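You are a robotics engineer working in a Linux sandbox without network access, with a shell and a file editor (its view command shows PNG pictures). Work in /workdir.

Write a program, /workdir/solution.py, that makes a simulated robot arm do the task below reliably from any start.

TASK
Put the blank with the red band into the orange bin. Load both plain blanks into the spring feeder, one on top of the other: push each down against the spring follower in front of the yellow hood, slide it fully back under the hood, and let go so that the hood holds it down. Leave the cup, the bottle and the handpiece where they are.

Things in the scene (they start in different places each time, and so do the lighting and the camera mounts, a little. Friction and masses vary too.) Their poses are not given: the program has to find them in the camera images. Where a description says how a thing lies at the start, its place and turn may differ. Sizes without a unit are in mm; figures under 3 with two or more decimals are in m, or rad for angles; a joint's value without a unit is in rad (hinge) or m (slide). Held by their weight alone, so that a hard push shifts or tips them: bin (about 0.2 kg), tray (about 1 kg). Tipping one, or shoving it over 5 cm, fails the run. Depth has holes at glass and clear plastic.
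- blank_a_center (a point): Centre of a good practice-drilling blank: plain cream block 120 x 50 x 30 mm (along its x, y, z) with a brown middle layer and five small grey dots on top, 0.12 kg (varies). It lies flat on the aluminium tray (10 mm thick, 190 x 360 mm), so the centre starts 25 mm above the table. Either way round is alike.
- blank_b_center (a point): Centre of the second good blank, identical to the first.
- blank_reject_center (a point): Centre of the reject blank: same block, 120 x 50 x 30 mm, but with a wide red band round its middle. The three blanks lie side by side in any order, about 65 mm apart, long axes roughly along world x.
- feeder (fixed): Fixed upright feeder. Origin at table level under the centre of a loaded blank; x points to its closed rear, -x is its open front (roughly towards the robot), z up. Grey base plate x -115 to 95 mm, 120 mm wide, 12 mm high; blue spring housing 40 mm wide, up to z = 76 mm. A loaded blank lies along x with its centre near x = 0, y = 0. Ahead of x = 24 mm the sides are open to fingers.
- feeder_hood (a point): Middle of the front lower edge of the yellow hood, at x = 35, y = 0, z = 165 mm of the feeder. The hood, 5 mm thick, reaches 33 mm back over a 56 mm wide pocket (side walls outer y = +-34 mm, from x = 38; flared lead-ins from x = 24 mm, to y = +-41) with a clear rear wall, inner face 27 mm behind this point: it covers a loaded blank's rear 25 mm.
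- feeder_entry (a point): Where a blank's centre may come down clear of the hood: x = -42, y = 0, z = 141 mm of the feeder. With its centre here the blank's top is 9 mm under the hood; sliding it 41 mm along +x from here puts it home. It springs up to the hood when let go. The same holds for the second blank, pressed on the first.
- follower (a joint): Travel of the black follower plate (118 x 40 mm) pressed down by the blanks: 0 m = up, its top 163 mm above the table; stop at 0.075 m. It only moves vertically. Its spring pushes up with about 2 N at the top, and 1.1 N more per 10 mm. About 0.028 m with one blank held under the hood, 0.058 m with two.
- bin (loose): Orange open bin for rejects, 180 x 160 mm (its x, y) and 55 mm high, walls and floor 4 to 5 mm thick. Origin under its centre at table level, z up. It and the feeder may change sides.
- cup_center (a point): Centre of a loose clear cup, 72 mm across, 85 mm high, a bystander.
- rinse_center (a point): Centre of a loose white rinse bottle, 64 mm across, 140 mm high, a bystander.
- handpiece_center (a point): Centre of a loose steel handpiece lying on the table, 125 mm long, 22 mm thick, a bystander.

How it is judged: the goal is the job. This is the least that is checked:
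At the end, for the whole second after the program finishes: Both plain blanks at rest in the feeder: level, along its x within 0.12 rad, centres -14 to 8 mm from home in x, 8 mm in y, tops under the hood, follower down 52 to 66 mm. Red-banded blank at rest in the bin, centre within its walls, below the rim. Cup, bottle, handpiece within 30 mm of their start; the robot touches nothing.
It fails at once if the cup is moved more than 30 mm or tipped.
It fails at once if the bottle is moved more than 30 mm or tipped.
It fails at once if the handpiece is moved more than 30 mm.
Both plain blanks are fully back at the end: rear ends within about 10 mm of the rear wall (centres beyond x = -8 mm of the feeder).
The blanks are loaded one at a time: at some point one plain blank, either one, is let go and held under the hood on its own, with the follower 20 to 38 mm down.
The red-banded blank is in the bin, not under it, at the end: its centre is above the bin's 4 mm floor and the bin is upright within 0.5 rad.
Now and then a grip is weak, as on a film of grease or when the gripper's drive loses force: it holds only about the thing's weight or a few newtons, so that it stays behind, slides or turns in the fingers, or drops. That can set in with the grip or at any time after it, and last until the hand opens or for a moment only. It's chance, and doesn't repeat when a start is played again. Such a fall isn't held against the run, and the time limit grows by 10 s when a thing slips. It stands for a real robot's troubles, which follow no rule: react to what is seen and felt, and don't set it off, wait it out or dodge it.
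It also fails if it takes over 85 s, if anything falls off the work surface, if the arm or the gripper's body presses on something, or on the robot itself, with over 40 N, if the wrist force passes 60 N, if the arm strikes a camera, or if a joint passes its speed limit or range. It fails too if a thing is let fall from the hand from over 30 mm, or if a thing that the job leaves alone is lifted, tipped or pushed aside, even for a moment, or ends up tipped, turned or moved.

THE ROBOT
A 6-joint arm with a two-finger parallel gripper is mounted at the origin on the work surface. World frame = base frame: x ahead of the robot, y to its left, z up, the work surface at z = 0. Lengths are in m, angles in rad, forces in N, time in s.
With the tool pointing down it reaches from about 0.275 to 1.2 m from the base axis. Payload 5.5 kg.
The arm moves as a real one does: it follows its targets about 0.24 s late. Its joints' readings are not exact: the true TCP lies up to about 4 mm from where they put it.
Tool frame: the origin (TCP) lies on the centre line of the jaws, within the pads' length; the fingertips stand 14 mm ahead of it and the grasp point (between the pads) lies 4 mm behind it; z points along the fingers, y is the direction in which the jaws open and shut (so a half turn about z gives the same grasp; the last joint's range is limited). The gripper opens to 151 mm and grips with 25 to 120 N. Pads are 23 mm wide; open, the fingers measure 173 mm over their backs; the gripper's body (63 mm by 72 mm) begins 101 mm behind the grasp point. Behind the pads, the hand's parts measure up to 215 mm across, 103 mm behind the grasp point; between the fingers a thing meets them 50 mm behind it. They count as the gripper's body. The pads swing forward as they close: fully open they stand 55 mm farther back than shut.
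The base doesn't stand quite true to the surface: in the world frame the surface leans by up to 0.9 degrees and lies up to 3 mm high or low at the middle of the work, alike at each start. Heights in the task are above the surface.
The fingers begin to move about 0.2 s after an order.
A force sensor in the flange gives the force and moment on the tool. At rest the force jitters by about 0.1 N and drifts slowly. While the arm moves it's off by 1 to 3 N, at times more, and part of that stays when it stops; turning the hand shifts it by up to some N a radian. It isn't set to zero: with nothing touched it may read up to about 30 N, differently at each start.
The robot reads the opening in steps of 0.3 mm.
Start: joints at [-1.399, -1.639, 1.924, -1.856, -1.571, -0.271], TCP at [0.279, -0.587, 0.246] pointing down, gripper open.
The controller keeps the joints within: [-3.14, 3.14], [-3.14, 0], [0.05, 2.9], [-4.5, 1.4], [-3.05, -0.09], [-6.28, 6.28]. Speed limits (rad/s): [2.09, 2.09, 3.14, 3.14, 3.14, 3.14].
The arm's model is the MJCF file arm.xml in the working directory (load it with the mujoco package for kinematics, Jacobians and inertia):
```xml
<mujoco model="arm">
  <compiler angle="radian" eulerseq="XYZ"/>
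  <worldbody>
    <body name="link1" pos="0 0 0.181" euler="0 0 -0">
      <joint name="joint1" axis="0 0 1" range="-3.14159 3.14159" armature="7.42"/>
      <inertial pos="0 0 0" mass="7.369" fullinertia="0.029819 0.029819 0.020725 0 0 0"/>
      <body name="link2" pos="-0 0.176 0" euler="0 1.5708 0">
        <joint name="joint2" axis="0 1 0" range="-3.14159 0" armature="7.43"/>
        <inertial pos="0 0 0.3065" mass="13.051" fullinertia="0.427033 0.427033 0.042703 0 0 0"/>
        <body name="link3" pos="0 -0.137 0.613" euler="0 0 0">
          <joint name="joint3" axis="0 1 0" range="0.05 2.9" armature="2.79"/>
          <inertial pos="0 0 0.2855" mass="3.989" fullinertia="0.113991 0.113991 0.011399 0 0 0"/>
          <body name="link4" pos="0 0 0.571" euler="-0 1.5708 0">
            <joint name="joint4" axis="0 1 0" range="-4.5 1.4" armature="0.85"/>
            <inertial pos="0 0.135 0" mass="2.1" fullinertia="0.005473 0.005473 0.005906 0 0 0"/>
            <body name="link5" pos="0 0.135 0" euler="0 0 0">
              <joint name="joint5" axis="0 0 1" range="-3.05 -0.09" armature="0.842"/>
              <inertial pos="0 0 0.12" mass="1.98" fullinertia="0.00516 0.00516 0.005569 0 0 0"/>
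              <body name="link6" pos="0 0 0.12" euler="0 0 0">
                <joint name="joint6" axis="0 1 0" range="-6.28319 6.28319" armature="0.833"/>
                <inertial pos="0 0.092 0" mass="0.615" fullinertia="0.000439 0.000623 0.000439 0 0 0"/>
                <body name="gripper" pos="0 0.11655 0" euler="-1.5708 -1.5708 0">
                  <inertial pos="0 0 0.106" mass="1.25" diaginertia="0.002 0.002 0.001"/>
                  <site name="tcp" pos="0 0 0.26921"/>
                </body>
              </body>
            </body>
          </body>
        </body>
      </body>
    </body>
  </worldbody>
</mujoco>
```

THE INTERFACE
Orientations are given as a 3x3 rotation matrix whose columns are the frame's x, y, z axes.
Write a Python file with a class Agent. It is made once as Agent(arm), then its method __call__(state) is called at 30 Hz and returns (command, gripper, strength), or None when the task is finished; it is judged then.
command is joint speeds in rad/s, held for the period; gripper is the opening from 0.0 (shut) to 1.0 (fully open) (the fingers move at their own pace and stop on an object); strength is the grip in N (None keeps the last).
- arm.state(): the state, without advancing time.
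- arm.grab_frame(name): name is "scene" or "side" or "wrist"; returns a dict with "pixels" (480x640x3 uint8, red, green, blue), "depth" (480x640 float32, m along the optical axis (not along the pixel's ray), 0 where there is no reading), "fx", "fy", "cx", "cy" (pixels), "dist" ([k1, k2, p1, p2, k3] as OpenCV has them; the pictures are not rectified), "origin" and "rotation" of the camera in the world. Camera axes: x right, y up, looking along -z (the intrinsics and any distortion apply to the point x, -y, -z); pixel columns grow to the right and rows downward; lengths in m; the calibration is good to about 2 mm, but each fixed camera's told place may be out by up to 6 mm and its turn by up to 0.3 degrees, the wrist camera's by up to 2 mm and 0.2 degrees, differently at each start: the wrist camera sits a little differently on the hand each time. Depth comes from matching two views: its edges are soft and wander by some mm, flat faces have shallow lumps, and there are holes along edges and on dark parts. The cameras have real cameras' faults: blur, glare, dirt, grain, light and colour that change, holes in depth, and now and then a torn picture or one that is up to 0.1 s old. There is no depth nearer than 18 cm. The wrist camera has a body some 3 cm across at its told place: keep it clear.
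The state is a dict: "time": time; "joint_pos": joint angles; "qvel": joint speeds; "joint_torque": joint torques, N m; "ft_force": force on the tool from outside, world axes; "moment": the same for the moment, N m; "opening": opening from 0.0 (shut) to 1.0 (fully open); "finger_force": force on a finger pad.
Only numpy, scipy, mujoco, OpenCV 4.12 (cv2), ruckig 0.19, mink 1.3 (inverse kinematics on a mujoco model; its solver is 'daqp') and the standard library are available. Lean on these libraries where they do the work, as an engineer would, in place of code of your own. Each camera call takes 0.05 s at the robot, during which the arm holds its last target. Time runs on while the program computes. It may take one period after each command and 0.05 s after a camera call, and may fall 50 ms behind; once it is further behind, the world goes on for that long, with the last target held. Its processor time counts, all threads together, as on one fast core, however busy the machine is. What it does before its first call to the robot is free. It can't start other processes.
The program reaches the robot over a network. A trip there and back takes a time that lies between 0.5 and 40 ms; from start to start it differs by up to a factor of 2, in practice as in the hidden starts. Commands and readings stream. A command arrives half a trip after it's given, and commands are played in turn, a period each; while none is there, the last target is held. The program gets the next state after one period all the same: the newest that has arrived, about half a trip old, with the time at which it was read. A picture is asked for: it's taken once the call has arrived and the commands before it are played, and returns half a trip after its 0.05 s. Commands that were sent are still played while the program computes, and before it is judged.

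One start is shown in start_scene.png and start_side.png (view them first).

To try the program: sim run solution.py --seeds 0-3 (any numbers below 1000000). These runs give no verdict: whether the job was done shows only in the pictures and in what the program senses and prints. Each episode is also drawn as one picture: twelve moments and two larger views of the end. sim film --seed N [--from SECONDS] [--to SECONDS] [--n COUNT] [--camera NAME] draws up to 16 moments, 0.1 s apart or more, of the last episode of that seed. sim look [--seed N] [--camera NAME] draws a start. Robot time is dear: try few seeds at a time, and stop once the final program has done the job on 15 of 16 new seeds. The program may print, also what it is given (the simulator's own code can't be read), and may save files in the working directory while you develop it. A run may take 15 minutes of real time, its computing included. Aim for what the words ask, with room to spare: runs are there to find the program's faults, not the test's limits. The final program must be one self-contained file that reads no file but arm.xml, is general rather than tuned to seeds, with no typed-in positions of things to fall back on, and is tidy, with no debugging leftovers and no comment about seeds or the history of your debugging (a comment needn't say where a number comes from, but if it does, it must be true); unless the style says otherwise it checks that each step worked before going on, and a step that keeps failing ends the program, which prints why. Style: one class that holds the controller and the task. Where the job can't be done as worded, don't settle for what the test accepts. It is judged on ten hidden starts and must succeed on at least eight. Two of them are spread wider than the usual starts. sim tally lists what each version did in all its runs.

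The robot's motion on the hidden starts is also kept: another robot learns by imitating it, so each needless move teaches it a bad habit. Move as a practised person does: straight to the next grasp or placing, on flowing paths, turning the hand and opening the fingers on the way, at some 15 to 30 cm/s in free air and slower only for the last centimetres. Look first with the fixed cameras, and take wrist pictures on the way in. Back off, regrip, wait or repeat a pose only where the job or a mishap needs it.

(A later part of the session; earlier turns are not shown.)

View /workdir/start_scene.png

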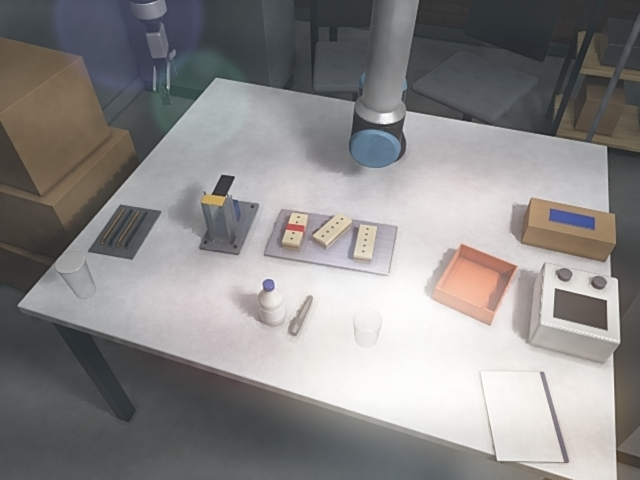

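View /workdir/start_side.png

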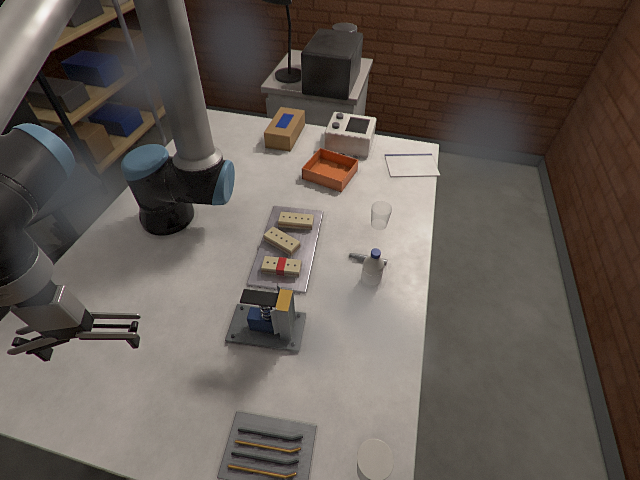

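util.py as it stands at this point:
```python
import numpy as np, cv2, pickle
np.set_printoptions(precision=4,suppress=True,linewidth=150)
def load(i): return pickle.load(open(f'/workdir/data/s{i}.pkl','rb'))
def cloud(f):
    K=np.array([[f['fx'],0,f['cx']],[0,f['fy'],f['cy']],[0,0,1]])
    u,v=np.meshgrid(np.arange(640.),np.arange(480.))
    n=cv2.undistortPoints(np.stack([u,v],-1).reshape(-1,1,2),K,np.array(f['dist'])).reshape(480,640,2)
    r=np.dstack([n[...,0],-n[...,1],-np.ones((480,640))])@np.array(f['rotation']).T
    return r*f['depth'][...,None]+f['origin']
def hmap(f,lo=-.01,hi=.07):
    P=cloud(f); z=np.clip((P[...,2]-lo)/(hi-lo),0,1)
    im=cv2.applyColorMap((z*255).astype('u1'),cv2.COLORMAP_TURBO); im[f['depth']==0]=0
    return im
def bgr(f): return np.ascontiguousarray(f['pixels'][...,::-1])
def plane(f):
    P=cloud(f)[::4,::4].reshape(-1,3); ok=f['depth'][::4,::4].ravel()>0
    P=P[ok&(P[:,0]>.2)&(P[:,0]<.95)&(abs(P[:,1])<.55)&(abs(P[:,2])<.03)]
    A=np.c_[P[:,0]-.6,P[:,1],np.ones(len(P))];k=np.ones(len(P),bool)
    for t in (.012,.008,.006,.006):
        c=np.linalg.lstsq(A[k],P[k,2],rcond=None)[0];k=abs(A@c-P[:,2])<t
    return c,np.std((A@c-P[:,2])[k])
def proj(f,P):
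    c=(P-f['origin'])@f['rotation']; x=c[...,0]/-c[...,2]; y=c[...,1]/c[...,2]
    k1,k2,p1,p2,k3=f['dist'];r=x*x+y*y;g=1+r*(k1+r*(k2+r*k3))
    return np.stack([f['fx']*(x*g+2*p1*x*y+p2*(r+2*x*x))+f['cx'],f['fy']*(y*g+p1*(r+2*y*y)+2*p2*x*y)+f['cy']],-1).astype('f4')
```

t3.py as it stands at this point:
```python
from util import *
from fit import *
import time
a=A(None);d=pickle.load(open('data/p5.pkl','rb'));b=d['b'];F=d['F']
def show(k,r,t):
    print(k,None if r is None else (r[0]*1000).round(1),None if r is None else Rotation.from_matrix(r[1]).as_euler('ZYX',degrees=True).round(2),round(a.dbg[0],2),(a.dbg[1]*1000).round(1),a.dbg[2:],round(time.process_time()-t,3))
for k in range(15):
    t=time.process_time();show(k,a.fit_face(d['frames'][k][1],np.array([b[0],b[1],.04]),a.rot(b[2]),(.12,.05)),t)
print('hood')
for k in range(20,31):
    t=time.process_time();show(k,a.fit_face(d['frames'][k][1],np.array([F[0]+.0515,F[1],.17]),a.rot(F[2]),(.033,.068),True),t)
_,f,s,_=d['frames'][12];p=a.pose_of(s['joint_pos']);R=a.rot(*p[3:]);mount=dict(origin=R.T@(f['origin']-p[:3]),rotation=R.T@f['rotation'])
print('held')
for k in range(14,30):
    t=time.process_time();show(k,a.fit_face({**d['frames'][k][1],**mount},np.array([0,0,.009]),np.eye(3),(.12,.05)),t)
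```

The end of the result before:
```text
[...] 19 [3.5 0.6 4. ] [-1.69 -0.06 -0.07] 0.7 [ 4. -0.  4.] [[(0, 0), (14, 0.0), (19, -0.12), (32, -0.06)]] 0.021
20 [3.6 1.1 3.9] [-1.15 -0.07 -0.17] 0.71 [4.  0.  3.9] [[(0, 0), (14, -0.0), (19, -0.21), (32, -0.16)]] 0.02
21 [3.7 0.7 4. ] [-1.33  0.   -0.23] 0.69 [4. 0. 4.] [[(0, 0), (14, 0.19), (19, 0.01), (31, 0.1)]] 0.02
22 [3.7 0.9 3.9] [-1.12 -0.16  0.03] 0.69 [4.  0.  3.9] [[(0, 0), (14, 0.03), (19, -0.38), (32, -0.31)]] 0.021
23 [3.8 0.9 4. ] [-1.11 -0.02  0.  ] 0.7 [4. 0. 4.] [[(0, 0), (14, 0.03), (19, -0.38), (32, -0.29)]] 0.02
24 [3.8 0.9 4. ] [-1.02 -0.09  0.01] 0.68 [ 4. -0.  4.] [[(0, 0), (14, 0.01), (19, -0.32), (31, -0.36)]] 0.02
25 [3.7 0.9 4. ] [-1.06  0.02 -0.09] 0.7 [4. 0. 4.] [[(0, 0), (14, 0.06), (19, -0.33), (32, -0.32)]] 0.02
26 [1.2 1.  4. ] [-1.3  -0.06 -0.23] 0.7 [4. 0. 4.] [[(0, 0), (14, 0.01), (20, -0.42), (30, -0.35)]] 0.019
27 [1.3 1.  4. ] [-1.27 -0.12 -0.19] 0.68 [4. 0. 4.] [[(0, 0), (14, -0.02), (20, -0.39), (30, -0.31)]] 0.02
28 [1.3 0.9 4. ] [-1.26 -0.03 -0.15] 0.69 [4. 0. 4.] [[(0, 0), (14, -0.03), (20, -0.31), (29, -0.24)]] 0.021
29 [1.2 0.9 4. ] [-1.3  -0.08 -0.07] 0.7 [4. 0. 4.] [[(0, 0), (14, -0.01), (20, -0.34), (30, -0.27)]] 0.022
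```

```bash
cd /workdir; cat > solution.py <<'E'
"""Puts the red-banded blank in the bin and loads the two plain blanks into the spring feeder.

The fixed cameras give a height map in which the feeder, the bin and the blanks are found.
The wrist camera refines the pose of a blank or of the hood on the way in, watches the blank
in the fingers and checks each placing on the way out.

A pose is (x, y, z, yaw, pitch, roll). A blank's pose is that of its upper face. The hand's pose
is that of the TCP, with z pointing back along the fingers and x towards the wrist camera.
Steps are generators that yield once per control period; a step that fails raises RuntimeError.
"""
import itertools

import cv2
import mink
import mujoco
import numpy as np
import ruckig
from scipy.optimize import least_squares
from scipy.signal import lfilter
from scipy.spatial.transform import Rotation

# Arm
DT = 1 / 30
ARM_SMOOTHING = 0.15            # time constant by which the arm rounds the corners of a path
MAX_JOINT_SPEED = 1.7
CARRY_SPEED, LIFT_SPEED, NEAR_SPEED, SLIDE_SPEED = 0.27, 0.19, 0.08, 0.035
ACCELERATION, JERK = 1.0, 6.0
MIN_CRUISE = 0.125              # carries a blank above the clear cup, which depth does not show
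MAX_FAILURES = 7

# Hand
MAX_OPENING = 0.151
GRIP_FORCE = 32.0               # low enough for a jammed blank to slide before the wrist is overloaded
GRIP_DEPTH = 0.009              # TCP below a blank's upper face; the fingertips stay above its underside
FINGER_THICKNESS, PAD_HALF_WIDTH = 0.011, 0.012
HAND_REACH = 0.08               # radius about the TCP taken by the half-open hand or a held blank
HOVER = 0.045

# Things
FLAT, ON_EDGE = (0.12, 0.05, 0.03), (0.12, 0.03, 0.05)
TRAY_THICKNESS = 0.010
BIN_HALF, BIN_FLOOR, BIN_RIM = (0.09, 0.08), 0.004, 0.055
HOOD_SIZE, HOOD_X, HOOD_TOP, HOOD_UNDERSIDE = (0.033, 0.068, 0.005), 0.0515, 0.170, 0.165
ENTRY_X, HOME_X = -0.042, -0.0005
HELD_X, SEATED_X = -0.022, -0.006  # beyond these the hood holds a blank, and it is fully back
PRESSED_TOP = HOOD_UNDERSIDE - 0.007
RESTING_TOP = HOOD_UNDERSIDE + FLAT[2]

# Height map
CELL = 0.004
MAP_ORIGIN = np.array([0.10, -0.75])
MAP_SHAPE = (225, 375)


class Agent:
    def __init__(self, arm):
        cv2.setNumThreads(1)
        self.arm = arm
        model = mujoco.MjModel.from_xml_path("arm.xml")
        self.target, self.measured = mink.Configuration(model), mink.Configuration(model)
        self.ik_task = mink.FrameTask("tcp", "site", position_cost=1.0, orientation_cost=0.5)
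        self.cells = np.dstack(np.mgrid[:MAP_SHAPE[0], :MAP_SHAPE[1]]) * CELL + MAP_ORIGIN
        self.rays = {}
        self.script = None
        self.clock = 0.0
        self.state = self.hand = self.force = None
        self.base, self.strokes = None, []
        self.opening = MAX_OPENING
        self.mount = None           # wrist camera in the hand's frame
        self.offset = None          # wrist camera's view of the world less the fixed cameras'
        self.table = self.feeder = self.bin = self.fixtures = self.skyline = None
        self.hood_seen = False
        self.blanks = []            # those still to be put away
        self.held = self.grip = None
        self.loaded, self.binned = 0, False

    def __call__(self, state):
        self.state = state
        self.measured.update(state["joint_pos"])
        tcp = self.measured.get_transform_frame_to_world("tcp", "site").as_matrix()
        self.hand = self.pose(tcp[:3, 3], tcp[:3, :3] * [1, -1, -1])
        if self.script is None:
            self.target.update(state["joint_pos"])
            self.base, self.force = self.hand.copy(), np.array(state["ft_force"])
            self.script = self.task()
        self.force = 0.5 * (self.force + state["ft_force"])
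        try:
            next(self.script)
        except StopIteration:
            return None
        self.clock += DT
        return self.joint_speeds(), self.opening / MAX_OPENING, GRIP_FORCE

    # ------------------------------------------------------------------ task

    def task(self):
        try:
            yield from self.survey_start()
            failures = 0
            while self.loaded < 2 or not self.binned:
                if not self.blanks:
                    yield from self.survey_again()
                    continue
                blank = self.next_blank()
                try:
                    yield from self.put_away(blank)
                except RuntimeError as trouble:
                    failures += 1
                    self.say(trouble)
                    yield from self.recover(blank)
                    if failures >= MAX_FAILURES:
                        raise RuntimeError(f"{failures} attempts have failed, the last one because {trouble}")
            self.say("done: the reject is in the bin and both plain blanks are in the feeder")
        except RuntimeError as trouble:
            self.say(f"giving up: {trouble}")
        yield from self.settle(0.005)

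    def say(self, text):
        print(f"{self.state['time']:5.1f} s: {text}")

    def put_away(self, blank):
        yield from self.pick(blank)
        if blank["red"]:
            yield from self.discard(blank)
            self.binned = True
        elif blank["size"] == ON_EDGE:
            yield from self.lay_flat(blank)
            return
        else:
            yield from self.load(blank)
            self.loaded += 1
        self.blanks = [other for other in self.blanks if other is not blank]

    def next_blank(self):
        """The first of the order with the shortest path that leaves room for the fingers at each pick."""
        def cost(order):
            total, at = 0.0, self.hand
            for k, blank in enumerate(order):
                place = self.bin if blank["red"] else self.feeder
                total += np.linalg.norm((blank["pose"] - at)[:2]) + np.linalg.norm((place - blank["pose"])[:2])
                total += 100 * max(0.0, 0.026 - self.finger_room(blank, order[k + 1:]))
                total += 10 * any(other["pose"][2] > blank["pose"][2] + 0.012 for other in order[k + 1:])
                at = place
            return total
        return min(itertools.permutations(self.blanks), key=cost)[0]

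    def finger_room(self, blank, others, shift=0.0):
        """Free width beside the blank, on its tighter side, where the fingers come down."""
        outline = np.array([(x, y, 0) for x in np.linspace(-0.5, 0.5, 31) for y in np.linspace(-0.5, 0.5, 11)])
        points = [self.cells[self.fixtures]] if blank["pose"][2] < self.feeder[2] + 0.12 else []
        points += [(other["pose"][:3] + (outline * other["size"]) @ self.axes(other["pose"]).T)[:, :2]
                   for other in others if other is not blank and other["pose"][2] > blank["pose"][2] - 0.022]
        x, y = self.local(blank["pose"], np.vstack([np.empty((0, 2)), *points]))
        return np.abs(y[np.abs(x - shift) < PAD_HALF_WIDTH + 0.005]).min(initial=0.1) - blank["size"][1] / 2

    def plan_grasp(self, blank):
        """Sets the opening and the intended grip, and returns the hand's pose for it."""
        heading = (self.goal()[3] + (self.goal() if blank["red"] else self.feeder)[3]) / 2
        if np.cos(blank["pose"][3] - heading) < 0:
            blank["pose"] = self.compose(blank["pose"], yaw=np.pi)
        rooms = {shift: self.finger_room(blank, self.blanks, shift) for shift in (0.0, 0.005, -0.006, -0.012)}
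        shift = max(rooms, key=lambda s: min(rooms[s], 0.022))
        margin = np.clip((rooms[shift] - FINGER_THICKNESS) / 2, 0.004, 0.010)
        self.opening = blank["size"][1] + 2 * margin
        self.grip = np.array([-shift, 0, GRIP_DEPTH, 0, 0, 0])
        return self.hand_for(blank["pose"])

    def pick(self, blank):
        above = self.compose(self.plan_grasp(blank), z=HOVER)
        self.travel(above)
        yield from self.wait(lambda: self.is_near(above, 0.03, 0.09))
        guess = blank["pose"]
        blank["pose"], blank["size"] = yield from self.locate(
            "blank", guess, [blank["size"], ON_EDGE if blank["size"] == FLAT else FLAT])
        if self.offset is None:
            self.adopt_offset(blank, blank["pose"][:3] - guess[:3])
        grasp = self.plan_grasp(blank)
        self.come_down(self.compose(grasp, z=HOVER), grasp, NEAR_SPEED)
        yield from self.settle(0.004, force_limit=12)
        self.opening = 0.0
        start = self.clock
        yield from self.wait(lambda: self.clock > start + 0.25 and self.state["finger_force"] > 0.6 * GRIP_FORCE
                             or self.clock > start + 0.9)
        if abs(self.gap() - blank["size"][1]) > 0.006:
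            raise RuntimeError(f"the fingers closed to {1000 * self.gap():.0f} mm, not on the blank's sides")
        self.held = blank

    def adopt_offset(self, measured, offset):
        """The fixed cameras' error is much the same everywhere, so one wrist view corrects all poses."""
        self.offset = offset
        for pose in [self.feeder, self.bin] + [blank["pose"] for blank in self.blanks if blank is not measured]:
            pose[:3] += offset

    def carry(self, place):
        """Takes the held blank towards a pose, with a look at the grip once it is off the ground."""
        start, hand = self.hand.copy(), self.hand_for(place)
        self.travel(hand)
        yield from self.wait(lambda: np.linalg.norm((self.hand - start)[:3]) > 0.05 or self.is_near(hand, 0.03, 0.05))
        yield from self.check_grip(0.007)
        yield from self.wait(lambda: self.is_near(hand, 0.025, 0.05))

    def discard(self, blank):
        turns = self.bin[3] + np.pi / 2 * np.arange(-2, 3)
        yaw = turns[np.argmin(np.abs(turns - self.hand[3]) + [0, 0.7, 0, 0.7, 0])]
        place = self.compose(self.bin, z=BIN_FLOOR + blank["size"][2], yaw=yaw - self.bin[3])
        above = self.compose(place, z=0.03)
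        yield from self.carry(above)
        yield from self.check_grip()
        self.come_down(self.hand_for(above), self.hand_for(self.compose(place, z=0.002)), NEAR_SPEED)
        yield from self.settle(0.003, force_limit=12)
        yield from self.let_go(blank, place, 0.09)
        if not self.is_in_bin(blank):
            raise RuntimeError("the reject is not lying in the bin")

    def load(self, blank):
        """Presses the blank down in front of the hood, slides it home and lets the hood take it."""
        def hand_at(x, top):
            return self.hand_for(self.compose(self.feeder, x=x, z=top))

        if self.is_under_hood(blank["pose"]):
            yield from self.check_grip(0.007)
            x = self.relative(self.feeder, self.compose(self.hand, *self.grip))[0]
            self.stroke(hand_at(x, PRESSED_TOP + 0.002), SLIDE_SPEED)
        else:
            yield from self.carry(self.compose(self.feeder, x=ENTRY_X, z=RESTING_TOP + 0.014))
            hood, _ = yield from self.locate("hood", self.compose(self.feeder, x=HOOD_X, z=HOOD_TOP), [HOOD_SIZE],
                                             level=True, trusted=self.hood_seen)
            self.feeder, self.hood_seen = self.compose(hood, x=-HOOD_X, z=-HOOD_TOP), True
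            yield from self.check_grip()
            self.come_down(hand_at(ENTRY_X, RESTING_TOP + 0.014), hand_at(ENTRY_X, PRESSED_TOP), NEAR_SPEED)
            halfway = hand_at(ENTRY_X, RESTING_TOP - 0.014)[2]
            yield from self.wait(lambda: self.hand[2] < halfway, force_limit=22)
            yield from self.check_grip()
        yield from self.settle(0.003, force_limit=22)
        if not self.is_under_hood(blank["pose"]):
            yield from self.check_grip()
        end = self.stroke(hand_at(HOME_X, PRESSED_TOP), SLIDE_SPEED)
        self.stroke(hand_at(HOME_X, HOOD_UNDERSIDE - 0.002), SLIDE_SPEED, end - 0.25)
        yield from self.settle(0.0015, force_limit=14)
        yield from self.let_go(blank, self.compose(self.feeder, x=HOME_X, z=HOOD_UNDERSIDE), 0.085)
        x, y, top, yaw, pitch, _ = self.relative(self.feeder, blank["pose"])
        if x < SEATED_X or abs(y) > 0.006 or abs(top - HOOD_UNDERSIDE) > 0.012 or max(abs(yaw), abs(pitch)) > 0.09:
            raise RuntimeError(f"the blank is not home in the feeder (x = {1000 * x:.0f} mm)")

    def lay_flat(self, blank):
        """Rolls a blank that fell on its edge past its balance, towards the freer side, and lets it topple."""
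        x, y = self.local(blank["pose"], self.cells)
        room = 0.03 + 0.8 * np.maximum(np.abs(y) - 0.07, 0) - self.heights
        side = max((1, -1), key=lambda s: room[(np.abs(x) < 0.08) & (s * y > 0.035)].min(initial=1.0))
        edge = np.array([0, side * ON_EDGE[1] / 2, -ON_EDGE[2]])
        pivot = self.compose(blank["pose"], *(edge + [0, 0, 0.002]))
        start = self.clock
        for angle in (0.24, 0.48, 0.72):
            start = self.stroke(self.hand_for(self.compose(self.compose(pivot, roll=-side * angle), *-edge)),
                                NEAR_SPEED, start) - 0.25
        yield from self.settle(0.002, force_limit=20)
        yield from self.open_fingers(ON_EDGE[1] + 0.014)
        end = self.stroke(self.compose(self.goal(), z=0.07), NEAR_SPEED)
        self.stroke([*self.goal()[:2], self.goal()[2] + 0.05, self.goal()[3], 0, 0], LIFT_SPEED, end - 0.3)
        yield from self.settle(0.01)
        self.blanks = []

    def open_fingers(self, opening):
        self.held, self.opening = None, opening
        start = self.clock
        yield from self.wait(lambda: self.gap() > opening - 0.012 and self.state["finger_force"] < 1
                             or self.clock > start + 1)

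    def let_go(self, blank, place, rise):
        """Opens, withdraws upwards and measures where the blank has come to lie."""
        blank["pose"] = place
        yield from self.open_fingers(blank["size"][1] + 0.02)
        height = self.hand[2]
        self.stroke(self.goal() + [0, 0, rise, 0, 0, 0], LIFT_SPEED)
        yield from self.wait(lambda: self.hand[2] > height + 0.04)
        blank["pose"], _ = yield from self.locate("released blank", place, [blank["size"]], trusted=True)

    def is_in_bin(self, blank):
        x, y, top = self.relative(self.bin, blank["pose"])[:3]
        return max(abs(x), abs(y)) < min(BIN_HALF) - 0.015 and top - blank["size"][2] / 2 < BIN_RIM - 0.015

    def is_under_hood(self, pose):
        x, y, top = self.relative(self.feeder, pose)[:3]
        return HELD_X - 0.006 < x < 0.01 and abs(y) < 0.015 and abs(top - HOOD_UNDERSIDE) < 0.014

    # ------------------------------------------------------------------ mishaps

    def recover(self, blank):
        """Gets the blank safely out of the hand and finds it again, for a fresh grasp."""
        self.halt()
        over_feeder = self.relative(self.feeder, self.hand)
        at_feeder = abs(over_feeder[0] + 0.02) < 0.05 and abs(over_feeder[1]) < 0.03
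        if self.held is not None:
            try:
                yield from self.unload_spring() if at_feeder else self.set_down(blank)
            except RuntimeError as trouble:
                self.say(trouble)
                self.halt()
        if at_feeder and not self.is_under_hood(blank["pose"]):
            top = HOOD_UNDERSIDE if over_feeder[0] > HELD_X and over_feeder[2] < HOOD_TOP else RESTING_TOP
            blank["pose"] = self.compose(self.feeder, x=over_feeder[0], z=top)
        yield from self.open_fingers(blank["size"][1] + 0.02)
        if np.linalg.norm((blank["pose"] - self.hand)[:2]) < 0.05:
            above = self.goal()
            above[2] = max(above[2], blank["pose"][2] + HOVER)
            self.stroke(above, LIFT_SPEED)
            yield from self.settle(0.01)
            try:
                blank["pose"], blank["size"] = yield from self.locate("blank", blank["pose"], [FLAT, ON_EDGE])
                self.note_binned()
                return
            except RuntimeError as trouble:
                self.say(trouble)
        self.blanks = []

    def note_binned(self):
        if any(blank["red"] and self.is_in_bin(blank) for blank in self.blanks):
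            self.binned = True
            self.blanks = [blank for blank in self.blanks if not blank["red"]]

    def unload_spring(self):
        """Brings the held blank to where it lies on the feeder with the spring at ease."""
        x, _, top = self.relative(self.feeder, self.compose(self.hand, *self.grip))[:3]
        if x > HELD_X and top < HOOD_TOP:
            return
        self.stroke(self.hand_for(self.compose(self.feeder, x=min(x, ENTRY_X + 0.01), z=RESTING_TOP - 0.002)), NEAR_SPEED)
        yield from self.settle(0.002, force_limit=20)

    def set_down(self, blank):
        """Puts a blank that has shifted in the fingers into the bin or back where it came from."""
        if blank["red"] and np.linalg.norm((self.hand - self.bin)[:2]) < np.linalg.norm((self.hand - blank["pose"])[:2]):
            blank["pose"] = self.compose(self.bin, z=BIN_FLOOR + blank["size"][2])
        above = self.hand_for(self.compose(blank["pose"], z=0.025))
        self.travel(above)
        yield from self.settle(0.01)
        grip = self.measure_grip()
        self.grip = self.grip if grip is None else grip
        self.come_down(self.hand_for(self.compose(blank["pose"], z=0.025)),
                       self.hand_for(self.compose(blank["pose"], z=0.002)), SLIDE_SPEED)
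        yield from self.settle(0.002, force_limit=8)

    def measure_grip(self):
        frame = {**self.arm.grab_frame("wrist"), **self.mount}
        return self.fit_face(frame, self.grip, self.held["size"])

    def check_grip(self, tolerance=0.004):
        """Updates the blank's pose in the hand, and fails if it has slid or turned."""
        shift = None
        for _ in range(3):
            grip = self.measure_grip()
            yield from self.tick()
            if grip is not None:
                shift, self.grip = self.distance(grip, self.grip), grip
                break
        if shift is None:
            raise RuntimeError("the blank is not seen where it was gripped")
        if shift > tolerance:
            raise RuntimeError(f"the blank has shifted {1000 * shift:.0f} mm in the fingers")

    # ------------------------------------------------------------------ motion

    def gap(self):
        return self.state["opening"] * MAX_OPENING

    def tick(self):
        yield
        if self.held is not None and self.gap() < self.held["size"][1] - 0.008:
            self.held = None
            raise RuntimeError("the blank has slipped out of the fingers")

    def wait(self, condition, force_limit=None):
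        """Runs on until the condition holds, stopping the arm if the force changes by over the limit."""
        start_force, deadline = self.force, max(self.clock, self.end_time()) + 2.0
        while not condition():
            yield from self.tick()
            push = np.linalg.norm(self.force - start_force)
            if force_limit is not None and push > force_limit:
                self.base, self.strokes = self.hand.copy(), []
                raise RuntimeError(f"the hand met {push:.0f} N of resistance")
            if self.clock > deadline:
                raise RuntimeError("the arm did not arrive")

    def settle(self, tolerance, force_limit=None):
        yield from self.wait(lambda: self.clock > self.end_time() - 0.1
                             and self.distance(self.hand, self.goal()) < tolerance, force_limit)

    def is_near(self, pose, across, above):
        return self.distance(self.hand * [1, 1, 0, 1, 1, 1], pose * [1, 1, 0, 1, 1, 1]) < across \
            and self.hand[2] < pose[2] + above

    def halt(self):
        self.base, self.strokes = self.planned([self.clock])[0], []

    def joint_speeds(self):
        while self.strokes and self.strokes[0][0] + self.strokes[0][2].duration < self.clock - 1.0:
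            self.base = self.base + self.strokes.pop(0)[1]
        pose = self.planned([self.clock])[0]
        turn = mink.SO3.from_matrix(self.axes(pose) * [1, -1, -1])
        self.ik_task.set_target(mink.SE3.from_rotation_and_translation(turn, pose[:3]))
        before = self.target.q
        for _ in range(2):
            self.target.integrate_inplace(mink.solve_ik(self.target, [self.ik_task], DT, "daqp", 1e-8), DT)
        speeds = (self.target.q - before) / DT
        speeds /= max(1.0, np.abs(speeds).max() / MAX_JOINT_SPEED)
        self.target.update(before + speeds * DT)
        return speeds

    def planned(self, times):
        """The path is a sum of straight strokes; where they overlap in time it curves."""
        poses = np.tile(self.base, (len(times), 1))
        for start, delta, profile in self.strokes:
            poses += np.outer([profile.at_time(min(max(t - start, 0), profile.duration))[0][0] for t in times], delta)
        return poses

    def goal(self):
        return self.base + sum(delta for _, delta, _ in self.strokes)

    def end_time(self):
        return max((start + profile.duration for start, _, profile in self.strokes), default=0.0)

    def stroke(self, pose, speed, start=None):
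        """Adds a stroke from the present goal to the pose and returns the time at which it ends."""
        delta = np.asarray(pose) - self.goal()
        length = max(np.linalg.norm(delta[:3]), 0.22 * np.abs(delta[3:]).max(), 1e-4)
        wish, profile = ruckig.InputParameter(1), ruckig.Trajectory(1)
        wish.target_position = [1.0]
        wish.max_velocity, wish.max_acceleration, wish.max_jerk = [speed / length], [ACCELERATION / length], [JERK / length]
        ruckig.Ruckig(1).calculate(wish, profile)
        start = self.clock if start is None else max(start, self.clock)
        self.strokes.append((start, delta, profile))
        return start + profile.duration

    def come_down(self, above, pose, speed):
        """Corrects the approach to a pose above, and flows on down from there."""
        arrival = self.end_time()
        corrected = self.stroke(above, NEAR_SPEED)
        self.stroke(pose, speed, max(arrival - 0.3, corrected - 0.3))

    def travel(self, pose):
        """Up, across and down, each stroke starting as early as the things on the table allow."""
        origin = self.goal()
        hang = 0.024 if self.held is None else self.held["size"][2] - self.grip[2] + 0.016

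        def floor(path):
            cell = np.clip(np.round((path[:, :2] - MAP_ORIGIN) / CELL).astype(int), 0, np.array(MAP_SHAPE) - 1)
            return self.skyline[cell[:, 0], cell[:, 1]] + self.table_height(path[:, :2]) + hang

        def is_clear():
            path = self.planned(np.arange(self.clock - 15 * DT, self.end_time() + 0.5, DT))
            share = DT / (DT + ARM_SMOOTHING)
            path = path[0] + lfilter([share], [1, share - 1], path - path[0], axis=0)
            at_ends = [np.linalg.norm((path - end)[:, [0, 1, 3]] * [1, 1, 0.06], axis=1) < 0.004 for end in (origin, pose)]
            return np.all(((path[:, 2] > floor(path) - 0.002) | at_ends[0] | at_ends[1])[15:])

        def add(target, speed, start):
            latest = max(self.end_time(), self.clock) + 0.3
            while True:
                end = self.stroke(target, speed, start)
                if start >= latest or is_clear():
                    return end
                self.strokes.pop()
                start += 0.08

        if np.linalg.norm((pose - origin)[:2]) < 0.015:
            self.stroke(pose, NEAR_SPEED)
            return
        cruise = max(floor(np.linspace(origin, pose, 40)).max(), MIN_CRUISE, pose[2], origin[2])
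        self.stroke([*origin[:2], cruise, *origin[3:]], LIFT_SPEED)
        arrival = add([*pose[:2], cruise, *pose[3:]], CARRY_SPEED, self.clock)
        add(pose, LIFT_SPEED, max(self.clock, arrival - (cruise - pose[2]) / LIFT_SPEED - 0.1))

    # ------------------------------------------------------------------ poses

    @staticmethod
    def axes(pose):
        return Rotation.from_euler("ZYX", pose[3:]).as_matrix()

    @staticmethod
    def pose(position, axes):
        return np.r_[position, Rotation.from_matrix(axes).as_euler("ZYX")]

    def compose(self, frame, x=0.0, y=0.0, z=0.0, yaw=0.0, pitch=0.0, roll=0.0):
        axes = self.axes(frame)
        return self.pose(frame[:3] + axes @ [x, y, z], axes @ self.axes([x, y, z, yaw, pitch, roll]))

    def relative(self, frame, pose):
        axes = self.axes(frame)
        return self.pose(axes.T @ (pose - frame)[:3], axes.T @ self.axes(pose))

    def hand_for(self, place):
        """The hand's pose that brings the gripped blank to the place."""
        return self.compose(place, *self.relative(self.grip, np.zeros(6)))

    @staticmethod
    def distance(a, b):
        """How far the poses are apart, with a turn counted by the way it moves a blank's end."""
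        return max(np.linalg.norm((a - b)[:3]), 0.06 * np.abs((a - b)[3:]).max())

    @staticmethod
    def local(pose, points):
        """Points of the plan view in the pose's own x and y."""
        u, v = points[..., 0] - pose[0], points[..., 1] - pose[1]
        return u * np.cos(pose[3]) + v * np.sin(pose[3]), v * np.cos(pose[3]) - u * np.sin(pose[3])

    # ------------------------------------------------------------------ fixed cameras

    def survey_start(self):
        frame = self.arm.grab_frame("wrist")
        axes = self.axes(self.hand)
        self.mount = {"origin": axes.T @ (frame["origin"] - self.hand[:3]), "rotation": axes.T @ frame["rotation"]}
        frames = []
        for _ in range(4):
            frames = frames[-2:] + [self.arm.grab_frame(name) for name in ("scene", "side")]
            maps = self.height_map(frames)
            self.feeder, self.bin = self.find_feeder(maps), self.find_bin(maps)
            if self.feeder is not None and self.bin is not None:
                self.map_fixtures(maps)
                top = TRAY_THICKNESS + FLAT[2]
                self.blanks = [blank for blank in self.find_blanks(maps) if abs(blank["height"] - top) < 0.007][:3]
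                if sorted(blank["red"] for blank in self.blanks) == [False, False, True]:
                    for blank in self.blanks:
                        blank["pose"][2:] = [self.table_height(blank["pose"][:2]) + top, blank["pose"][3], 0, 0]
                        blank["size"] = FLAT
                    return
            yield
        raise RuntimeError("the fixed cameras do not show the feeder, the bin, two plain blanks and a red-banded one")

    def survey_again(self):
        """Finds the blanks that are still to be put away, wherever they have fallen."""
        for _ in range(3):
            start = self.clock
            yield from self.wait(lambda: self.clock > start + 0.4)
            maps = self.height_map([self.arm.grab_frame(name) for name in ("scene", "side") * 2])
            found = self.find_blank_on_feeder(maps) + self.find_blanks(maps)
            for blank in found:
                blank["pose"][:3] += 0 if self.offset is None else self.offset
            self.blanks = [blank for blank in found if not blank["red"]][:2 - self.loaded]
            self.blanks += [blank for blank in found if blank["red"] and not self.binned][:1]
            if self.blanks:
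                self.note_binned()
                return
        raise RuntimeError("a blank is missing and the fixed cameras do not show it")

    def table_height(self, xy):
        return xy @ self.table[:2] + self.table[2]

    def height_map(self, frames):
        """Plan views of height above the table and of colour, each camera levelled on the table."""
        sums, planes = np.zeros((np.prod(MAP_SHAPE), 7)), []
        for frame in frames:
            points, rgb = self.cloud(frame)
            cell = np.round((points[:, :2] - MAP_ORIGIN) / CELL).astype(int)
            keep = np.all((cell >= 0) & (cell < MAP_SHAPE), axis=1) & (np.abs(points[:, 2] - 0.09) < 0.13)
            keep &= (points[:, 2] < self.hand[2] - 0.02) | (np.linalg.norm(points[:, :2] - self.hand[:2], axis=1) > 0.1)
            points, rgb, cell = points[keep], rgb[keep] + 1.0, cell[keep]
            basis = np.c_[points[:, :2], np.ones(len(points))]
            sample, z = basis[::15], points[::15, 2]
            plane = np.array([0, 0, np.median(z)])
            for tolerance in (0.015, 0.008, 0.006, 0.006):
                on_table = np.abs(sample @ plane - z) < tolerance
                plane = np.linalg.lstsq(sample[on_table], z[on_table], rcond=None)[0]
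            planes.append(plane)
            h = points[:, 2] - basis @ plane
            r, g, b = (rgb / np.median(rgb[::15][on_table], axis=0)).T
            top = np.abs(h - HOOD_UNDERSIDE) < 0.018
            layers = None, h, (r - g) / (r + g), (g - b) / (g + b), top, top & (g > 1.3 * b) & (r > g), h > 0.183
            index = np.ravel_multi_index(cell.T, MAP_SHAPE)
            for k, layer in enumerate(layers):
                sums[:, k] += np.bincount(index, layer, len(sums))
        sums = sums.reshape(*MAP_SHAPE, -1).astype(np.float32)
        sums = cv2.GaussianBlur(sums, (0, 0), 0.7) + 0.05 * cv2.GaussianBlur(sums, (0, 0), 2.5)
        means = np.moveaxis(sums[..., 1:] / np.maximum(sums[..., :1], 1e-4), 2, 0).copy()
        if self.fixtures is None or self.offset is None:
            self.table = np.mean(planes, axis=0)
        self.heights = means[0]
        return dict(zip(("height", "red", "yellow", "top", "hood", "over_top"), means))

    def cells_in(self, pose, x0, x1, half_width):
        x, y = self.local(pose, self.cells)
        return (x > x0) & (x < x1) & (np.abs(y) < half_width)

    def map_fixtures(self, maps):
        """Marks what stands on the table besides the blanks, and the height that the hand must clear."""
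        heights = cv2.medianBlur(maps["height"], 5)
        heights[self.cells_in(self.feeder, -0.06, 0.068, 0.022) | self.cells_in(self.feeder, 0.024, 0.068, 0.041)] = HOOD_TOP
        walls = self.cells_in(self.bin, -BIN_HALF[0], BIN_HALF[0], BIN_HALF[1]) \
            & ~self.cells_in(self.bin, 0.008 - BIN_HALF[0], BIN_HALF[0] - 0.008, BIN_HALF[1] - 0.008)
        heights[walls] = BIN_RIM
        self.fixtures = heights > 0.05
        size = 2 * round(HAND_REACH / CELL) + 1
        self.skyline = cv2.dilate(heights, cv2.getStructuringElement(cv2.MORPH_ELLIPSE, (size, size)))

    @staticmethod
    def match(terms, yaws, reach, near=None):
        """Scores, for each yaw and cell, a pattern of weighted boxes (x0, x1, half width, weight) per layer."""
        n = int(reach / CELL)
        u, v = (np.mgrid[-n:n + 1, -n:n + 1] * CELL).astype(np.float32)
        low, high = (np.zeros(2, int), MAP_SHAPE) if near is None else (np.maximum(near - n - 16, 0), near + n + 17)
        window = np.s_[low[0]:high[0], low[1]:high[1]]
        scores = np.zeros((len(yaws), *MAP_SHAPE), np.float32)
        for score, yaw in zip(scores, yaws):
            c, s = float(np.cos(yaw)), float(np.sin(yaw))
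            x, y = u * c + v * s, np.abs(v * c - u * s)
            for layer, boxes in terms:
                kernel = sum(weight * np.clip(np.minimum(np.minimum(x - x0, x1 - x), half - y) / CELL + 0.5, 0, 1)
                             for x0, x1, half, weight in boxes)
                score[window] += cv2.filter2D(layer[window], -1, kernel / kernel[kernel > 0].sum())
        return scores

    def best_match(self, scores, yaws):
        k, i, j = np.unravel_index(scores.argmax(), scores.shape)
        return np.array([*self.cells[i, j], self.table_height(self.cells[i, j]), yaws[k], 0, 0]), scores[k, i, j]

    @staticmethod
    def densest(layer, size):
        return np.array(np.unravel_index(cv2.blur(layer, (size, size)).argmax(), MAP_SHAPE))

    def find_feeder(self, maps):
        hood = (0.035, 0.068, 0.034)
        terms = [(maps["hood"], [(*hood, 1)]),
                 (maps["top"], [(-0.059, 0.035, 0.020, 2), (*hood, 2), (-0.075, 0.085, 0.05, -1)]),
                 (np.clip(maps["height"] / 0.012, 0, 1), [(-0.115, 0.095, 0.06, 2), (-0.13, 0.11, 0.075, -1)])]
        yaws = np.radians(np.arange(-75, 76, 3))
        near = self.densest(maps["hood"] + 0.3 * maps["top"] * (self.cells[..., 0] > 0.25), 11)
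        pose, score = self.best_match(self.match(terms, yaws, 0.15, near), yaws)
        return pose if score > 1.0 else None

    def find_bin(self, maps):
        orange = ((maps["red"] > 0.14) & (maps["yellow"] > 0.03) & (maps["height"] < 0.062)).astype(np.float32)
        x, y = BIN_HALF
        terms = [(orange, [(-x, x, y, 2), (-x - 0.012, x + 0.012, y + 0.012, -1)]),
                 (np.clip(maps["height"] / 0.05, 0, 1), [(-x - 0.004, x + 0.004, y + 0.004, 1), (0.01 - x, x - 0.01, y - 0.01, -1)])]
        yaws = np.radians(np.arange(-90, 90, 4))
        pose, score = self.best_match(self.match(terms, yaws, 0.14, self.densest(orange, 41)), yaws)
        return pose if score > 0.8 else None

    def find_blanks(self, maps):
        """Blank-sized plateaus in the height map, the clearest first."""
        fixed = cv2.dilate(self.fixtures.astype(np.uint8), np.ones((5, 5), np.uint8)) > 0
        heights = np.where(fixed, 0, np.clip(maps["height"], 0, 0.1)).astype(np.float32)
        yaws = np.radians(np.arange(-90, 90, 6))
        scores = self.match([(heights, [(-0.058, 0.058, 0.023, 2), (-0.070, 0.070, 0.036, -1)])], yaws, 0.08)
        blanks = []
        for _ in range(10):
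            pose, score = self.best_match(scores, yaws)
            if score < 0.011:
                break
            scores[:, self.cells_in(pose, -0.06, 0.06, 0.03)] = 0
            core, band = self.cells_in(pose, -0.046, 0.046, 0.009), self.cells_in(pose, -0.012, 0.012, 0.012)
            x, y = self.local(pose, self.cells[core])
            basis = np.c_[x, y, np.ones(len(x))]
            plane = np.linalg.lstsq(basis, heights[core], rcond=None)[0]
            redness = np.median(maps["red"][core & ~band])
            if plane[2] < 0.025 or np.std(basis @ plane - heights[core]) > 0.004 or redness > 0.13:
                continue
            scores[:, self.cells_in(pose, -0.07, 0.07, 0.04)] = 0
            blanks.append({"pose": self.compose(pose, z=plane[2], pitch=-np.arctan(plane[0])), "height": plane[2],
                           "size": FLAT, "red": bool(maps["red"][band].mean() - redness > 0.08)})
        return blanks

    def find_blank_on_feeder(self, maps):
        yaws = np.radians(np.arange(-90, 90, 6))
        near = np.round((self.feeder[:2] - MAP_ORIGIN) / CELL).astype(int)
        scores = self.match([(maps["over_top"], [(-0.058, 0.058, 0.023, 2), (-0.070, 0.070, 0.036, -1)])], yaws, 0.08, near)
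        pose, score = self.best_match(scores, yaws)
        return [{"pose": self.compose(pose, z=RESTING_TOP), "size": FLAT, "red": False}] if score > 0.35 else []

    # ------------------------------------------------------------------ wrist camera

    def locate(self, name, guess, sizes, level=False, trusted=False):
        """Takes pictures until two fits agree, since one may be torn or old; a trusted guess counts as one."""
        fits = [guess] if trusted else []
        for _ in range(7):
            frame = self.arm.grab_frame("wrist")
            for size in sizes:
                pose = self.fit_face(frame, guess, size, level)
                yield from self.tick()
                if pose is not None:
                    if any(self.distance(pose, earlier) < 0.003 for earlier in fits):
                        return pose, size
                    fits.append(pose)
                    break
            for _ in range(2):
                yield from self.tick()
        raise RuntimeError(f"the wrist camera does not find the {name}")

    @staticmethod
    def intrinsics(frame):
        return np.array([[frame["fx"], 0, frame["cx"]], [0, frame["fy"], frame["cy"]], [0, 0, 1]]), np.array(frame["dist"])

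    def cloud(self, frame, step=1):
        key = frame["fx"], step
        if key not in self.rays:
            pixels = np.dstack(np.meshgrid(np.arange(0.0, 640, step), np.arange(0.0, 480, step)))
            rays = cv2.undistortPoints(pixels.reshape(-1, 1, 2), *self.intrinsics(frame)).reshape(pixels.shape)
            self.rays[key] = np.dstack([rays[..., 0], -rays[..., 1], -np.ones(rays.shape[:2])])
        depth = frame["depth"][::step, ::step]
        valid = depth > 0
        points = (self.rays[key][valid] * depth[valid][:, None]) @ np.transpose(frame["rotation"]) + frame["origin"]
        return points, frame["pixels"][::step, ::step][valid]

    def project(self, frame, points):
        seen = (points - frame["origin"]) @ frame["rotation"] * [1, -1, -1]
        pixels = cv2.projectPoints(seen.reshape(-1, 3), np.zeros(3), np.zeros(3), *self.intrinsics(frame))[0]
        return pixels.reshape(*points.shape[:-1], 2).astype(np.float32), seen[..., 2]

    def depth_beyond(self, frame, points):
        """How far behind the points the camera sees a surface; NaN where it has no depth."""
        pixels, distance = self.project(frame, points)
        depth = cv2.remap(frame["depth"], pixels, None, cv2.INTER_NEAREST)
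        return np.where(depth > 0, depth - distance, np.nan)

    def fit_face(self, frame, guess, size, level=False):
        """Pose of a box's upper face near the guess, or None if the picture does not show it."""
        pose = self.fit_plane(frame, guess, size, level)
        if pose is None:
            return None
        return self.fit_edges(frame, self.fit_outline(frame, pose, size), size)

    def fit_plane(self, frame, guess, size, level):
        """Moves the guess onto the face's plane: the highest level one, or the best supported at any tilt."""
        points = (self.cloud(frame, 3)[0] - guess[:3]) @ self.axes(guess)
        points = points[np.all(np.abs(points) < [max(0.45 * size[0], 0.02), 0.4 * size[1], 0.024], axis=1)]
        if len(points) < 40:
            return None
        basis, z = np.c_[points[:, :2], np.ones(len(points))], points[:, 2]
        if level:
            return self.compose(guess, z=np.median(z[np.abs(z - np.sort(z)[int(0.85 * len(z))]) < 0.002]))
        picks = np.random.default_rng(0).integers(len(z), size=(40, 3))
        planes = (np.linalg.pinv(basis[picks]) @ z[picks][..., None])[..., 0]
        plane = planes[(np.abs(planes @ basis.T - z) < 0.0012).sum(axis=1).argmax()]
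        for _ in range(2):
            inliers = np.abs(basis @ plane - z) < 0.0015
            plane = np.linalg.lstsq(basis[inliers], z[inliers], rcond=None)[0]
        return self.compose(guess, z=plane[2], pitch=-np.arctan(plane[0]), roll=np.arctan(plane[1]))

    def fit_outline(self, frame, pose, size):
        """Shifts and turns the face within its plane to cover what the depth shows there."""
        step, search, half = 0.002, 12, np.array(size[:2]) / 2
        nx, ny = ((half + 0.014) / step).astype(int) + search
        grid = np.dstack([*np.mgrid[-nx:nx + 1, -ny:ny + 1] * step, np.zeros((2 * nx + 1, 2 * ny + 1))])
        beyond = self.depth_beyond(frame, pose[:3] + grid @ self.axes(pose).T)
        face = (np.abs(beyond) < 0.003).astype(np.float32) - (beyond > 0.004)
        matches = []
        for yaw in np.radians(np.arange(-16, 17, 2)):
            x, y = self.local([0, 0, 0, yaw], grid[search:-search, search:-search])
            inset = np.minimum(half[0] - np.abs(x), half[1] - np.abs(y))
            kernel = np.clip(inset / step, -0.5, 0.5) * np.clip((inset + 0.007) / step, 0, 1)
            _, score, _, (j, i) = cv2.minMaxLoc(cv2.matchTemplate(face, kernel.astype(np.float32), cv2.TM_CCORR))
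            matches.append((score, (i - search) * step, (j - search) * step, yaw))
        _, x, y, yaw = max(matches)
        return self.compose(pose, x=x, y=y, yaw=yaw)

    def fit_edges(self, frame, pose, size):
        """Settles the face's outline on the picture's edges; None unless both sides and an end are seen."""
        half, unit = np.array(size[:2]) / 2, np.eye(3)
        samples = [(unit[k] * side * half[k] + unit[1 - k] * along, unit[k] * side) for k in (0, 1) for side in (-1, 1)
                   for along in np.arange(0.006 - half[1 - k], half[1 - k] - 0.005, 0.003)]
        spots, normals = np.array(samples).transpose(1, 0, 2)
        jacobian = np.c_[normals[:, :2], np.cross(spots, normals)[:, 2]]
        offsets = np.linspace(-0.005, 0.005, 41)
        across = spots[:, None] + normals[:, None] * offsets[:, None]
        image = cv2.GaussianBlur(frame["pixels"], (0, 0), 1.0)

        def contrast(lines):
            colour = cv2.remap(image, self.project(frame, lines)[0], None, cv2.INTER_LINEAR).astype(np.float32)
            return np.linalg.norm(np.gradient(cv2.GaussianBlur(colour, (5, 3), 1.0), axis=1), axis=2)

        for spread in (0.0025, 0.0015):
            axes = self.axes(pose)
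            lines = pose[:3] + across @ axes.T
            slope = contrast(lines)
            # Where a side face is in view, its lower edge must fit too, or it would be taken for the upper one.
            in_view = np.sum(((frame["origin"] - pose[:3]) @ axes - spots) * normals, axis=1) > 0
            if in_view.any():
                slope[in_view] = np.sqrt(slope[in_view] * contrast(lines[in_view] - size[2] * axes[:, 2]))
            peak = (slope * np.exp(-0.5 * (offsets / spread) ** 2)).argmax(axis=1)
            weight = (np.abs(np.arange(len(offsets)) - peak[:, None]) <= 4) * slope ** 2 + 1e-9
            found = weight @ offsets / weight.sum(axis=1)
            inside, outside = self.depth_beyond(frame, lines[:, [3, -1]]).T
            usable = (np.abs(inside) < 0.003) & ~(outside < 0.003)
            if usable.sum() < 15:
                return None
            x, y, yaw = fit = least_squares(lambda v: np.r_[jacobian[usable] @ v - found[usable], 0.1 * v[:2]], np.zeros(3),
                                            loss="soft_l1", f_scale=0.0004, x_scale=[1, 1, 20]).x
            pose = self.compose(pose, x=x, y=y, yaw=yaw)
        good = usable & (np.abs(jacobian @ fit - found) < 0.0012)
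        support = [np.sum(good & side) for side in (normals[:, 0] != 0, normals[:, 1] < 0, normals[:, 1] > 0)]
        return pose if min(support) >= 4 and good.sum() > 0.6 * usable.sum() else None
E
cat > t4.py <<'E'
from util import *
from solution import *
import time
class Arm:
    def __init__(s,d): s.d=d
    def grab_frame(s,n): return s.d[n][0]
for s in range(12):
    d=load(s);a=Agent(Arm(d));t=time.process_time();a(d['st'])
    print(s,round(time.process_time()-t,2),a.feeder[:4],a.bin[:4],[(b['pose'][[0,1,3]].round(3).tolist(),b['red']) for b in a.blanks], len(a.find_blanks(a.height_map([d['scene'][1],d['side'][1]]))))
d=pickle.load(open('data/p5.pkl','rb'));b=d['b'];F=d['F']
def show(k,r,t): print(k,None if r is None else (r*[1e3,1e3,1e3,57.3,57.3,57.3]).round(1),round(time.process_time()-t,3))
for k in range(0,15,2):
    t=time.process_time();show(k,a.fit_face(d['frames'][k][1],np.array([b[0],b[1],.04,b[2],0,0]),FLAT),t)
print('wrong size',[a.fit_face(d['frames'][k][1],np.array([b[0],b[1],.04,b[2],0,0]),ON_EDGE) for k in range(12)])
for k in range(20,31,2):
    t=time.process_time();show(k,a.fit_face(d['frames'][k][1],np.array([F[0]+.0515,F[1],.17,F[2],0,0]),HOOD_SIZE,True),t)
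_,f,s,_=d['frames'][12];a=Agent(Arm({**load(0),'wrist':[f]}));a(s)
for k in range(14,30):
    t=time.process_time();show(k,a.fit_face({**d['frames'][k][1],**a.mount},np.array([0,0,.009,0,0,0]),FLAT),t)
E
OMP_NUM_THREADS=1 python t4.py
```

```text
0 0.62 [ 0.528   0.382   0.0022 -0.3142] [ 0.392  -0.338  -0.0019  0.1047] [([0.528, 0.202, -0.628], True), ([0.468, -0.026, -0.419], False), ([0.492, 0.094, -0.105], False)] 3
1 0.68 [ 0.596   0.354  -0.0066 -0.1571] [ 0.628  -0.31   -0.0082  0.1047] [([0.508, -0.05, 0.419], False), ([0.52, 0.178, -0.838], False), ([0.512, 0.066, -0.105], True)] 3
2 0.59 [ 0.572  -0.302  -0.0005 -0.1047] [ 0.528   0.414   0.0024 -0.1047] [([0.412, -0.09, -0.209], True), ([0.468, 0.118, -0.419], False), ([0.432, 0.01, -0.419], False)] 3
3 0.69 [ 0.524   0.406  -0.0046 -0.3142] [ 0.548  -0.326  -0.0041  0.1745] [([0.488, -0.022, 0.209], True), ([0.472, 0.098, 0.209], False), ([0.456, 0.206, -0.209], False)] 4
4 0.65 [ 0.5     0.298  -0.0001  0.1047] [ 0.508  -0.374  -0.0015  0.0349] [([0.616, -0.066, 0.209], True), ([0.632, -0.162, -0.419], False), ([0.584, 0.034, 0.105], False)] 3
5 0.66 [ 0.564  -0.318   0.0019  0.    ] [0.5    0.378  0.0026 0.1047] [([0.564, 0.13, -0.105], True), ([0.516, 0.03, -0.209], False), ([0.492, -0.09, -0.314], False)] 3
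6 0.64 [ 0.392 -0.29  -0.002  0.   ] [ 0.444   0.41   -0.0001  0.1745] [([0.584, 0.002, 0.105], True), ([0.572, 0.094, 0.105], False), ([0.592, 0.21, -0.105], False)] 3
7 0.65 [ 0.464   0.43    0.0029 -0.2094] [ 0.432  -0.374   0.0011  0.0349] [([0.612, -0.122, 0.209], True), ([0.596, 0.094, 0.105], False), ([0.58, -0.034, 0.628], False)] 3
8 0.65 [ 0.536  -0.346  -0.0021  0.2618] [ 0.54    0.338  -0.0032 -0.2443] [([0.468, -0.154, -0.105], True), ([0.484, 0.062, -0.105], False), ([0.488, -0.046, -0.419], False)] 3
9 0.66 [ 0.48    0.246   0.0007 -0.1571] [ 0.556  -0.382  -0.0023  0.1745] [([0.496, 0.058, -0.209], True), ([0.484, -0.05, -0.105], False), ([0.484, -0.186, -0.628], False)] 3
10 0.66 [ 0.604  -0.33   -0.0045  0.2094] [ 0.556   0.374  -0.0018 -0.1047] [([0.516, -0.11, -0.314], True), ([0.572, 0.126, -0.419], False), ([0.52, 0.018, -0.524], False)] 3
11 0.65 [ 0.564   0.342   0.     -0.1571] [ 0.644  -0.282  -0.0008  0.1047] [([0.42, 0.018, -0.105], True), ([0.424, -0.07, -0.209], False), ([0.42, 0.13, 0.524], False)] 3
0 [489.2 -85.2  34.1 -18.2   0.6   1.2] 0.027
2 [492.2 -83.4  34.3 -18.5   0.1   0. ] 0.022
4 [493.8 -84.4  34.3 -18.6  -0.    0.1] 0.02
6 [493.5 -84.3  34.4 -18.4  -0.   -0.1] 0.021
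8 [494.  -83.9  34.6 -18.5  -0.1  -0.1] 0.022
10 [493.9 -83.9  34.5 -18.4  -0.2   0.2] 0.022
12 [494.2 -83.9  34.7 -18.6   0.   -0.1] 0.021
14 [492.6 -90.2  34.5 -21.4  -0.1  -0.2] 0.021
wrong size [None, None, None, None, None, None, None, None, None, None, None, None]
20 [ 620.9 -310.2  164.5    2.3    0.     0. ] 0.016
22 [ 619.  -309.6  164.3    3.2    0.     0. ] 0.015
24 [ 618.9 -309.4  164.2    3.1    0.     0. ] 0.015
26 [ 619.  -309.2  164.3    3.2    0.     0. ] 0.015
28 None 0.016
30 [ 618.8 -308.8  164.4    3.1    0.     0. ] 0.016
14 [ 1.6  0.8  4.  -1.5 -0.1 -0.2] 0.026
15 [ 1.9  0.7  3.9 -1.2 -0.1 -0.2] 0.023
16 [ 2.1  0.9  4.  -1.8 -0.  -0.4] 0.024
17 [ 0.8  0.6  4.  -1.7 -0.2 -0.1] 0.023
18 [ 3.4  0.5  4.  -1.6 -0.  -0.1] 0.022
19 [ 0.7  0.6  4.  -1.8 -0.1 -0.1] 0.022
20 [ 0.8  1.1  3.9 -1.2 -0.1 -0.2] 0.022
21 [ 1.2  0.8  4.  -1.4  0.  -0.2] 0.025
22 [ 1.1  1.   3.9 -1.3 -0.2  0. ] 0.023
23 [ 1.2  1.1  4.  -1.2 -0.   0. ] 0.023
24 [ 1.2  1.1  4.  -1.3 -0.1  0. ] 0.023
25 [ 1.2  1.   4.  -1.2  0.  -0.1] 0.025
26 [ 0.9  1.   4.  -1.2 -0.1 -0.2] 0.023
27 [ 0.9  1.   4.  -1.2 -0.1 -0.2] 0.023
28 [ 0.9  1.   4.  -1.2 -0.  -0.2] 0.022
29 [ 0.9  1.   4.  -1.3 -0.1 -0.1] 0.021
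```

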